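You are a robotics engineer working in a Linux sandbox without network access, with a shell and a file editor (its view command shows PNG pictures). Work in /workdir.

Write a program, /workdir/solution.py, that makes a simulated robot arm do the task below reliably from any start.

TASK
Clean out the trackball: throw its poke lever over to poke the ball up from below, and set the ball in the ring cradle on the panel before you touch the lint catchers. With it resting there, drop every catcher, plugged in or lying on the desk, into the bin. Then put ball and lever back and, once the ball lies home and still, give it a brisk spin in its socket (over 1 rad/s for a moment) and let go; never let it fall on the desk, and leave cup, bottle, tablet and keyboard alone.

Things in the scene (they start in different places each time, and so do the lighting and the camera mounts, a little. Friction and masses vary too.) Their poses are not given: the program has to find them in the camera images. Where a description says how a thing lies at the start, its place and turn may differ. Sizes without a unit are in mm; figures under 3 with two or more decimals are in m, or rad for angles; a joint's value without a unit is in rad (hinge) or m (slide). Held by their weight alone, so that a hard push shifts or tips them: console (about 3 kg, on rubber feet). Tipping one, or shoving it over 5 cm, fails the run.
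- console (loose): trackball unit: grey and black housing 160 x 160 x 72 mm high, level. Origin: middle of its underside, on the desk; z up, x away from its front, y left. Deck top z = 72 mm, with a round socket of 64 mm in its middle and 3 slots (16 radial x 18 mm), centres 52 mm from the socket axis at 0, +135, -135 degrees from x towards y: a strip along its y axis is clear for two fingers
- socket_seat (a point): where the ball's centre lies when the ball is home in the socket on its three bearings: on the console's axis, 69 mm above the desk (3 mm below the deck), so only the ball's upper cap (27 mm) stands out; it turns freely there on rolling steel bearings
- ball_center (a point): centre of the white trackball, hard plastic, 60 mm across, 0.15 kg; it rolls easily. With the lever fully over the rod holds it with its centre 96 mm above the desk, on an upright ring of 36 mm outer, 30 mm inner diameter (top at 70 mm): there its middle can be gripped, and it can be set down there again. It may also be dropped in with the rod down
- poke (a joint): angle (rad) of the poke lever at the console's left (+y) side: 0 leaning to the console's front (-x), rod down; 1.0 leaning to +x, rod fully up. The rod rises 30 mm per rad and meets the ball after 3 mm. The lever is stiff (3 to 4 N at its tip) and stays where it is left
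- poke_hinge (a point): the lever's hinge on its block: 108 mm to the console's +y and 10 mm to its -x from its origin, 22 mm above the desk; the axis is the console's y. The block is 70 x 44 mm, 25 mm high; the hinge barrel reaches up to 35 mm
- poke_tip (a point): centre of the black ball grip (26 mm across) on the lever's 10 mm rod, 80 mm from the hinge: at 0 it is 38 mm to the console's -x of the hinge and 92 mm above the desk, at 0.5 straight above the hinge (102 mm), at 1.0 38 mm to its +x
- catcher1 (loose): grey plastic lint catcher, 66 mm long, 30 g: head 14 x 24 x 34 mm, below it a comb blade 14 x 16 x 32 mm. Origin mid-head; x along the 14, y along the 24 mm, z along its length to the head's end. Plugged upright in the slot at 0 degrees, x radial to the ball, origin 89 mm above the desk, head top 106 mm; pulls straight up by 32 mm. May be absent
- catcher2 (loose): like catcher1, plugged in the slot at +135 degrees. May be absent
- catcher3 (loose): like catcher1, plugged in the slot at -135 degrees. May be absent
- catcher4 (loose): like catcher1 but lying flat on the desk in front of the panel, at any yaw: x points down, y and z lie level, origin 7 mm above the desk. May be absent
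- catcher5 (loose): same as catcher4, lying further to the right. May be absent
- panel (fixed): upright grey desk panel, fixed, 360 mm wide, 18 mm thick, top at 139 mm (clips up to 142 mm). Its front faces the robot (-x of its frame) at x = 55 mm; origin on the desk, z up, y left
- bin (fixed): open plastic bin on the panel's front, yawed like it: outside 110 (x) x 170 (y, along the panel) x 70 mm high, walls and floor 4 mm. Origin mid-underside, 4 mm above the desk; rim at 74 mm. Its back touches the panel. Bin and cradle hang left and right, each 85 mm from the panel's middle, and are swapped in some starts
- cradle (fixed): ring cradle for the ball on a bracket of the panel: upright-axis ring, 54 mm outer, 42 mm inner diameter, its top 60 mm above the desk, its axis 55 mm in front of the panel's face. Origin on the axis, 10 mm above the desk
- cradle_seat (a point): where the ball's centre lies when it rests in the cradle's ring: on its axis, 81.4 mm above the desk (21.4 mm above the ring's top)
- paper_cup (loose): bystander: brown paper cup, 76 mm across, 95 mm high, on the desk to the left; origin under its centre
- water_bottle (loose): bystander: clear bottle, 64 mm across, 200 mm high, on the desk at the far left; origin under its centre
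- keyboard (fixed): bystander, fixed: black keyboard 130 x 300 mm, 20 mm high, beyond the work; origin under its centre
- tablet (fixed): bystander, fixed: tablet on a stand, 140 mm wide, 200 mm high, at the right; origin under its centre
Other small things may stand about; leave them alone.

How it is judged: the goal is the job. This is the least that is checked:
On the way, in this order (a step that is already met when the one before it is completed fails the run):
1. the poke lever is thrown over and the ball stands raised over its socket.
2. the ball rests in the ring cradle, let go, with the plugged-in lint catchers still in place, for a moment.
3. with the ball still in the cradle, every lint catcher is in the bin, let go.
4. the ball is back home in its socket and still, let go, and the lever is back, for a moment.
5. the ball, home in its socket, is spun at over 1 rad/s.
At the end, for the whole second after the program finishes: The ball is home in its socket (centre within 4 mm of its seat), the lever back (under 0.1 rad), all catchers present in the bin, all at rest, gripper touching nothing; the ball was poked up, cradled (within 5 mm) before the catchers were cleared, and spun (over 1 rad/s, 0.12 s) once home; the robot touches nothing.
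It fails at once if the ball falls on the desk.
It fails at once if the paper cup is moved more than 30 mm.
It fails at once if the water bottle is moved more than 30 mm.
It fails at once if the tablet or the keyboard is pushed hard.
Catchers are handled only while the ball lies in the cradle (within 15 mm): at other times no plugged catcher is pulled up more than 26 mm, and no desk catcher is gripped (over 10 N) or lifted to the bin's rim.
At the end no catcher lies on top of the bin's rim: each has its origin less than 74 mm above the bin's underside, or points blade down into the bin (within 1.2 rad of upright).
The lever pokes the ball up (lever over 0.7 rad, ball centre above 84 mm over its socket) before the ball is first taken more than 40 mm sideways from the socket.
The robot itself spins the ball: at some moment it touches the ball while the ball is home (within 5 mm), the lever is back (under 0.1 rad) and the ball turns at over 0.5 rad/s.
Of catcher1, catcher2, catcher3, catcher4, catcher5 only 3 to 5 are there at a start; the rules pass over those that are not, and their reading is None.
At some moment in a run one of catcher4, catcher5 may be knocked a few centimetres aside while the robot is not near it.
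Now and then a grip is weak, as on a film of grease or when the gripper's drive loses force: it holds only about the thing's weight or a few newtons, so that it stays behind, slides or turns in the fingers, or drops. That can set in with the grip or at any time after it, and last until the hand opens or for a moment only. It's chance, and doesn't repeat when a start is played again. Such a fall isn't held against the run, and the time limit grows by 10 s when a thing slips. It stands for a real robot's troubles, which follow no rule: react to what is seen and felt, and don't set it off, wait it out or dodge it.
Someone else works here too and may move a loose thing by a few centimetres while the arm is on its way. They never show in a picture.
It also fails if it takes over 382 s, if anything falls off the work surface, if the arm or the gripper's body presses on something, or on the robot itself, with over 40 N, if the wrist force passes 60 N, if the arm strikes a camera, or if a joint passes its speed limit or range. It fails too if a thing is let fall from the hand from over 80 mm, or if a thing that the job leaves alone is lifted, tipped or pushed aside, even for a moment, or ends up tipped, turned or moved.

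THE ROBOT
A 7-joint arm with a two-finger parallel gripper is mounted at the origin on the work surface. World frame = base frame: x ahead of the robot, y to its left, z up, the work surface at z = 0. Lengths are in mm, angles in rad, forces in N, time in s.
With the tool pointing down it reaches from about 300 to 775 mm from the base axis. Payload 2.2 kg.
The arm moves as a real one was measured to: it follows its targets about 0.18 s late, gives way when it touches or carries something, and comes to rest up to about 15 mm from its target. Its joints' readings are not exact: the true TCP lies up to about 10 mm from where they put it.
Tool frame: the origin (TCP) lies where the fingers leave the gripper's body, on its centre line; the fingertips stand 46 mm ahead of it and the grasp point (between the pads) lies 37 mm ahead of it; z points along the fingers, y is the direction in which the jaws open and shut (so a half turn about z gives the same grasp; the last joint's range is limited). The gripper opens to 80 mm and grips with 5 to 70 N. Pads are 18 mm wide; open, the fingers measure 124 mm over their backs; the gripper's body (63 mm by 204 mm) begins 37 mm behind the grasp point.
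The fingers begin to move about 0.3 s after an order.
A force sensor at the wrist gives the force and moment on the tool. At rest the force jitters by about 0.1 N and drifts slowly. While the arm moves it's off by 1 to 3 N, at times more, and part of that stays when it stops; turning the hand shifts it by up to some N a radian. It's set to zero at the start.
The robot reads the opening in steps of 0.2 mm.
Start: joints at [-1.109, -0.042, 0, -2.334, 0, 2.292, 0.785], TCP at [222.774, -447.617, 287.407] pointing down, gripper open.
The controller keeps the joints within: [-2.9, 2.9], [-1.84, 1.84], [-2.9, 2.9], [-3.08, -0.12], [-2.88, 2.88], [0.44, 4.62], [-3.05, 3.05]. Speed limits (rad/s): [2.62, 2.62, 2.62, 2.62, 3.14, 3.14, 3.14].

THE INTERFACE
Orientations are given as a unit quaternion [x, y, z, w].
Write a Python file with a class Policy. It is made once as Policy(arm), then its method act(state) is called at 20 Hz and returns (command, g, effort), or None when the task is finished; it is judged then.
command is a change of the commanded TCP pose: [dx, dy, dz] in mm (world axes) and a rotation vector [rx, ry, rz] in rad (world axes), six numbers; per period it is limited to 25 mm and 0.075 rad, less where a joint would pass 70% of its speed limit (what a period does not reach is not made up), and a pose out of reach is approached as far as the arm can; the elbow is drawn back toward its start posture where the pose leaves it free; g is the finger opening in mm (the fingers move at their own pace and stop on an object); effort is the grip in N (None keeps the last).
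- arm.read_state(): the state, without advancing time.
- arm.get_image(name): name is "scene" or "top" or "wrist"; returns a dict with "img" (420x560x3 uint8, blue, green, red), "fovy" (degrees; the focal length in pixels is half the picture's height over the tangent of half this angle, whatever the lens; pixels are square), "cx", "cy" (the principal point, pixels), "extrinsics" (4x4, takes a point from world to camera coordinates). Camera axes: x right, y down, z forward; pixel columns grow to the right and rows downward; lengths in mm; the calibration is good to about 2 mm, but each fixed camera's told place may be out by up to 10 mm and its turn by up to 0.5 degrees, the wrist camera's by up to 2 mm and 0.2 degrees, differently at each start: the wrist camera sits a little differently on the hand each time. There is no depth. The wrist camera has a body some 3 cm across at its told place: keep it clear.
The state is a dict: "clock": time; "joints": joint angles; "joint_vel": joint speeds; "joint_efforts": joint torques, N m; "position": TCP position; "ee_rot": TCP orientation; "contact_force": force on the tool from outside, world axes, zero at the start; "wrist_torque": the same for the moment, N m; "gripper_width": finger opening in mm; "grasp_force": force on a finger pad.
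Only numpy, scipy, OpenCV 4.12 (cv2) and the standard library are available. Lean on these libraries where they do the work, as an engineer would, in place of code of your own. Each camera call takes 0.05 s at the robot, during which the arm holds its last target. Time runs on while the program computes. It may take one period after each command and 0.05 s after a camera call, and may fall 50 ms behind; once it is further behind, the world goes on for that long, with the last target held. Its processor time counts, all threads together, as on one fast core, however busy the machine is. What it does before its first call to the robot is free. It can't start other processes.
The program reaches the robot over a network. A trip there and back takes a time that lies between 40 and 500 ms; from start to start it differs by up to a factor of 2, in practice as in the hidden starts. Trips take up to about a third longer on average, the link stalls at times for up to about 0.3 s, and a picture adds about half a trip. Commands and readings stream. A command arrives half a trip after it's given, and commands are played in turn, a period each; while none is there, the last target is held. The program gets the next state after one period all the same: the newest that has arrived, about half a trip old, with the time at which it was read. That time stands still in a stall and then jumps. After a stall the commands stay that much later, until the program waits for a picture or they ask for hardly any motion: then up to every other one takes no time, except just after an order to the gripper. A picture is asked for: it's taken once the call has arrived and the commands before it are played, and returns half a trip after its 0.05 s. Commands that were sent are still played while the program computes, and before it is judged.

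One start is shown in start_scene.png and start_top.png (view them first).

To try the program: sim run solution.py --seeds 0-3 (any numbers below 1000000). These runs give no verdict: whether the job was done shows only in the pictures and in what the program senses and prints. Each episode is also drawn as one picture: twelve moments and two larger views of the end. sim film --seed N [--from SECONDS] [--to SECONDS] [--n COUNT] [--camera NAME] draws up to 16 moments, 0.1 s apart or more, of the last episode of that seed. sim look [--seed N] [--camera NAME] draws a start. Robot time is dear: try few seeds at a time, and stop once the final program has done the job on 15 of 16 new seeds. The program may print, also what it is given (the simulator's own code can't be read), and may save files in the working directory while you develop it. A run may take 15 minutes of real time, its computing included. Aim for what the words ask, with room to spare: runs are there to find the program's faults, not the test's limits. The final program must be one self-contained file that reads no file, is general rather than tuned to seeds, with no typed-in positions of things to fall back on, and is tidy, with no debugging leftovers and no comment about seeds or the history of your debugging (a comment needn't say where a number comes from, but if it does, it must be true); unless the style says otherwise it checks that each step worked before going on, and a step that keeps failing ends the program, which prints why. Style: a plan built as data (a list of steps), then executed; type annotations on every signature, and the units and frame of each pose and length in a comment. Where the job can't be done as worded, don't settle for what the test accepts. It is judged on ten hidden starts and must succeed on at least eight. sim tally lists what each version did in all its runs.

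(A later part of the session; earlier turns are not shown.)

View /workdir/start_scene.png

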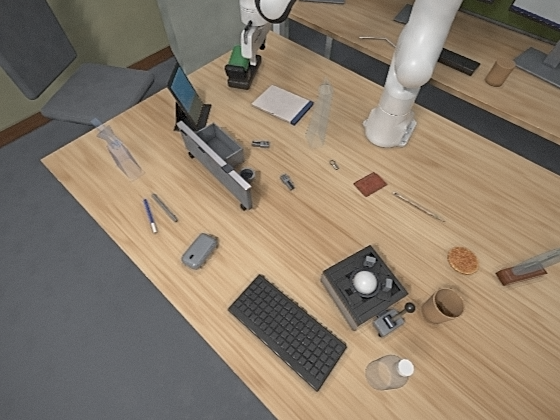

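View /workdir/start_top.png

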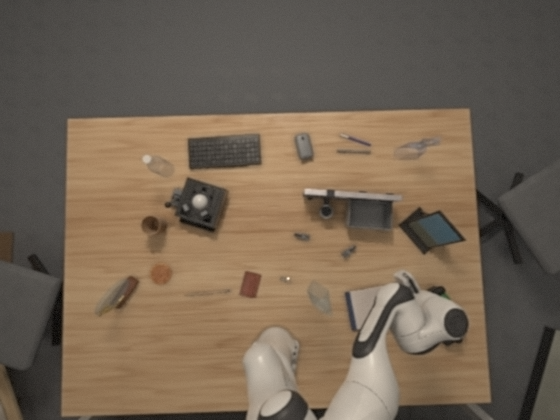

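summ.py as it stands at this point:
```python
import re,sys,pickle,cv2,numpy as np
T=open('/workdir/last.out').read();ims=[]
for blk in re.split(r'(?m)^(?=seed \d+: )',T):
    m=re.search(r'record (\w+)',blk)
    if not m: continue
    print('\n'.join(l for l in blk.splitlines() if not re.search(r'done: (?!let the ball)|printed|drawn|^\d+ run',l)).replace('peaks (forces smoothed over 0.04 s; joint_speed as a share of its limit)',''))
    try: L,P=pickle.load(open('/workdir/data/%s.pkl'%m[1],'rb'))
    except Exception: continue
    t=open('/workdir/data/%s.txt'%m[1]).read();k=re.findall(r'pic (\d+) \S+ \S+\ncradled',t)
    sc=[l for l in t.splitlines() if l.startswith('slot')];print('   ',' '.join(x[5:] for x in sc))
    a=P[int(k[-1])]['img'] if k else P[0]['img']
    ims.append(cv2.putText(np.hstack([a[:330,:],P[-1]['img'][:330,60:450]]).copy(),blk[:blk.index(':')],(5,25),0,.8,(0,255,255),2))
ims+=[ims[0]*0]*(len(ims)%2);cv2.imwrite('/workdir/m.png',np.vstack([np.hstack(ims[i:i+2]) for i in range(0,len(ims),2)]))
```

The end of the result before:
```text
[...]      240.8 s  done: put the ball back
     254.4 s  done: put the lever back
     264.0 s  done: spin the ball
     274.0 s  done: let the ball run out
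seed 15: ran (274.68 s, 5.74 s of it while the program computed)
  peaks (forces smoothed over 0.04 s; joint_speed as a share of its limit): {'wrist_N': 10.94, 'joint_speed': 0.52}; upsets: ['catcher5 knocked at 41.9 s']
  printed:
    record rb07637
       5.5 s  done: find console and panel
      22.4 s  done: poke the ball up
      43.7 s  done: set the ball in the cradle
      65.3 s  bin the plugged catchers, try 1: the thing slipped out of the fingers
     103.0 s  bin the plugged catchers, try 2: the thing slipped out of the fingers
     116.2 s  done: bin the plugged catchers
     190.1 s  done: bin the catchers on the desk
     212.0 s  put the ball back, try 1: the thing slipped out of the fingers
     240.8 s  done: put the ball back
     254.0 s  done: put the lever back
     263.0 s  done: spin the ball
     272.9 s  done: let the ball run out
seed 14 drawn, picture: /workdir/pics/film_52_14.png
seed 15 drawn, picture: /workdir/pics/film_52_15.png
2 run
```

```bash
cd /workdir; python3 summ.py | grep -v "done\|try"; for n in r07f402 rb07637; do grep -v '^$\|settle\|^reg\|^console' data/$n.txt | sed -n '/try 1: the thing/,/done: bin the catchers on/p' | head -64; grep stray -A1 data/$n.txt; grep flick data/$n.txt; done
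```

View /workdir/m.png

```text
seed 14: ran (275.8 s, 3.92 s of it while the program computed)
  : {'wrist_N': 9.18, 'joint_speed': 0.51}; upsets: ['catcher4 knocked at 23.0 s']
    record r07f402
    1.79 2.05 0.35 0.42 1.98 0.34 0.42 0.4 0.35 0.43 0.39 0.36
seed 15: ran (274.68 s, 5.74 s of it while the program computed)
  : {'wrist_N': 10.94, 'joint_speed': 0.52}; upsets: ['catcher5 knocked at 41.9 s']
    record rb07637
    1.63 0.36 1.77 0.39 0.37 1.79 0.41 0.36 0.37 0.4 0.38 0.36
  65.6 s  bin the plugged catchers, try 1: the thing slipped out of the fingers
pic 13 wrist 67.5
patch [486. 191.  75.] 1192.0 0.87 0.95 False [475. 187.  75.] 0.32
patch [507. 279.  75.] 348.0 -0.24 0.6 False [521. 265.  75.] 2.31
choose [482.25 189.08  83.85   0.32   0.     0.  ] 46.0 0.01 room 12.0
grip 75.8 23.816 25.11081047028938 [-0.   -0.8  -1.12 -0.    0.   -0.  ] [0.1 0.1 0.7]
choose [620.86 -72.86  58.92   3.02  -0.3    0.  ] 41.816 1.59 room 12.0
pic 14 wrist 87.9
slot 0.42
pic 15 wrist 89.9
slot 1.98
pic 16 wrist 91.8
slot 0.34
choose [427.31 279.16  94.7   -0.54   0.     0.  ] 50.0 0.06 room 8.0
pic 17 wrist 94.0
choose [427.72 279.82  94.75  -0.54   0.     0.  ] 50.0 0.06 room 8.0
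grip 98.9 23.816 24.85040634870529 [-0.35  0.25 -0.4  -0.    0.   -0.  ] [ 0.1 -0.1 -0.2]
choose [606.97 -88.43  80.06  -0.13   0.3    0.  ] 18.458 0.65 room 12.0
 106.3 s  bin the plugged catchers, try 2: the thing slipped out of the fingers
pic 18 wrist 108.5
patch [507. 279.  75.] 340.0 -0.23 0.61 False [521. 265.  75.] 2.3
pic 19 wrist 110.3
slot 0.42
pic 20 wrist 112.3
slot 0.4
pic 21 wrist 114.3
slot 0.35
pic 22 wrist 116.0
slot 0.43
pic 23 wrist 118.1
slot 0.39
pic 24 wrist 120.1
slot 0.36
 120.1 s  done: bin the plugged catchers
pic 25 wrist 123.2
patch [460. 128.   3.] 1124.0 0.8 0.95 True [453. 110.   3.] 1.07
patch [ 492. -103.    3.] 1296.0 0.65 1.0 False [502. -97.   3.] 3.67
pic 26 wrist 126.4
patch [464. 135.   3.] 1012.0 0.92 1.0 True [456. 121.   3.] 1.04
choose [454.92 118.58  13.74  -1.7   -0.25   0.  ] 52.0 1.09 room 12.0
grip 134.3 13.74 25.60728030235623 [-1.24 -0.3  -1.11  0.    0.   -0.02] [-0.3  0.4  1. ]
choose [ 592.92 -112.35   72.34    3.02    0.3     0.  ] 31.740000000000002 1.57 room 12.0
pic 27 wrist 147.2
patch [ 493. -105.    3.] 1276.0 0.63 1.0 False [504. -99.   3.] 3.64
pic 28 wrist 149.9
patch [ 492. -103.    3.] 1308.0 0.82 1.0 False [503. -97.   3.] 3.67
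choose [ 495.71 -101.45   11.79    3.27    0.      0.  ] 62.0 0.63 room 12.0
grip 156.9 24.045 0.7946004532277584 [ 0.68 -0.18 -1.34  0.   -0.    0.  ] [-0.2  0.  -0.2]
 158.2 s  bin the catchers on the desk, try 1: the fingers closed to 24 mm with 1 N
pic 29 wrist 163.6
patch [ 494. -106.    3.] 1276.0 0.62 1.0 False [ 506. -105.    3.] 3.25
pic 30 wrist 166.1
patch [ 491. -104.    3.] 1308.0 0.81 1.0 False [ 503. -102.    3.] 3.28
choose [ 495.45 -102.65   11.79    3.08    0.      0.  ] 54.0 0.61 room 12.0
grip 174.7 25.19 23.98021381435683 [ 0.62  0.38 -1.34 -0.   -0.   -0.  ] [-0.5  0.2 -0.1]
choose [620.79 -74.16  58.95   3.02  -0.3    0.  ] 43.19 1.27 room 12.0
pic 31 wrist 184.2
pic 32 wrist 186.4
pic 33 wrist 189.5
 189.5 s  done: bin the catchers on the desk
 212.0 s  put the ball back, try 1: the thing slipped out of the fingers
pic 36 top 214.1
pic 37 top 215.4
pic 38 wrist 219.0
stray [430.38930979 -58.23611865  33.        ] 0.3412728011608124
settle 221.2 2 [ 1.5  0.9 -1. ] [ 0.008 -0.006  0.009] [-0.5  0.  -0.1]
--
stray [430.99574038 -59.44455651  35.25      ] 0.37342745065689087
choose [431.   -59.44  36.75  -0.13   0.     0.  ] 80.0 0.24 room 12.0
flick 0.23340000000001737 [2.5 3.4 4.8 4.1 2.1] [0.4 0.1 0.7 0.8 0.5]
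  65.3 s  bin the plugged catchers, try 1: the thing slipped out of the fingers
pic 13 wrist 67.2
patch [542. 198.  76.] 1080.0 0.8 0.84 False [527. 193.  76.] 0.23
patch [583. 277.  76.] 348.0 -0.29 0.6 False [591. 260.  76.] 1.88
choose [558.04 200.15  85.02   0.23   0.     0.  ] 38.0 0.33 room 12.0
grip 75.2 15.800999999999998 24.809590828044747 [-0.13 -0.74 -1.96 -0.    0.   -0.  ] [-1.   0.2  1.4]
choose [ 569.6  -161.16   78.02    0.01    0.45    0.  ] 33.801 1.58 room 12.0
pic 14 wrist 85.4
slot 0.39
pic 15 wrist 87.4
slot 0.37
pic 16 wrist 89.2
slot 1.79
choose [502.18 226.57  95.84   0.75   0.     0.  ] 50.0 0.11 room 8.0
pic 17 wrist 91.3
choose [500.23 225.52  95.43   0.75   0.     0.  ] 50.0 0.11 room 8.0
grip 96.1 23.816 24.882181584835052 [ 0.37 -0.08 -0.25 -0.   -0.   -0.  ] [-0.8 -0.6  1.1]
choose [ 549.5  -193.74   78.79    0.01    0.3     0.  ] 18.458 0.69 room 12.0
 103.0 s  bin the plugged catchers, try 2: the thing slipped out of the fingers
pic 18 wrist 105.1
patch [497. 244.  76.] 432.0 -0.38 0.66 False [496. 242.  76.] 4.71
patch [581. 279.  76.] 348.0 -0.24 0.6 False [590. 261.  76.] 1.92
pic 19 wrist 107.0
slot 0.41
pic 20 wrist 108.9
slot 0.36
pic 21 wrist 110.7
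slot 0.37
pic 22 wrist 112.4
slot 0.4
pic 23 wrist 114.3
slot 0.38
pic 24 wrist 116.1
slot 0.36
 116.2 s  done: bin the plugged catchers
pic 25 wrist 119.6
patch [391. 146.   4.] 1012.0 0.74 1.0 True [381. 152.   4.] 5.43
patch [ 419. -187.    4.] 1288.0 0.79 1.0 False [ 416. -200.    4.] 1.37
patch [ 476. -295.    4.] 1136.0 0.71 0.79 False [ 494. -289.    4.] 3.45
pic 26 wrist 122.7
patch [ 416. -185.    4.] 1296.0 0.9 1.0 False [ 413. -198.    4.] 1.37
patch [ 474. -293.    4.] 1180.0 0.8 0.84 False [ 490. -287.    4.] 3.48
choose [ 416.27 -182.35   12.97    2.94    0.      0.  ] 80.0 1.01 room 12.0
grip 131.6 65.723 24.997461140155792 [ 0.48  0.28 -1.52  0.   -0.    0.  ] [-0.1 -0.9  0.6]
choose [ 554.83 -194.43   56.89    3.15    0.      0.  ] 80.0 2.26 room 12.0
pic 27 wrist 140.0
patch [393. 140.   4.] 1084.0 0.81 1.0 True [383. 146.   4.] 5.43
patch [ 481. -300.    4.] 1272.0 0.79 0.88 False [ 496. -295.    4.] 3.45
pic 28 wrist 143.3
patch [398. 144.   4.] 972.0 0.86 1.0 True [387. 155.   4.] 5.46
choose [397.94 143.22  12.97   3.89   0.     0.  ] 80.0 0.79 room 12.0
grip 150.4 65.723 26.089278144791024 [-0.47  0.04 -1.07  0.    0.    0.  ] [-0.  -0.7  2. ]
choose [ 555.71 -194.41   56.44    3.15    0.      0.  ] 80.0 2.32 room 12.0
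pic 29 wrist 160.6
patch [ 480. -301.    4.] 1252.0 0.78 0.88 False [ 495. -296.    4.] 3.45
pic 30 wrist 163.4
patch [ 476. -299.    4.] 1248.0 0.88 0.97 False [ 488. -295.    4.] 3.45
choose [ 457.34 -304.78   14.92    0.31    0.25    0.  ] 38.0 0.84 room 12.0
grip 172.8 16.488 23.534759372192866 [-0.07  0.56 -1.   -0.   -0.   -0.01] [-0.3 -0.4  0.6]
choose [ 561.65 -193.53   46.14    3.15    0.      0.  ] 33.801 1.47 room 8.3
pic 31 wrist 184.5
pic 32 wrist 186.4
patch [ 553. -338.    4.] 528.0 0.36 0.56 True [ 578. -326.    4.] 3.12
pic 33 wrist 190.0
stray [432.94183925 -57.29513856  33.        ] 0.43186092376708984
settle 220.5 2 [ 2.   0.5 -0.6] [-0.003 -0.008  0.002] [-0.   0.1  0.4]
--
stray [433.55171825 -59.12101359  35.25      ] 0.4793206453323364
choose [433.55 -59.12  36.75   0.01   0.     0.  ] 80.0 0.27 room 12.0
flick 0.25 [4.3 5.2 4.8 4.9 2.7] [1.4 1.2 1.5 1.7 0.9]
```

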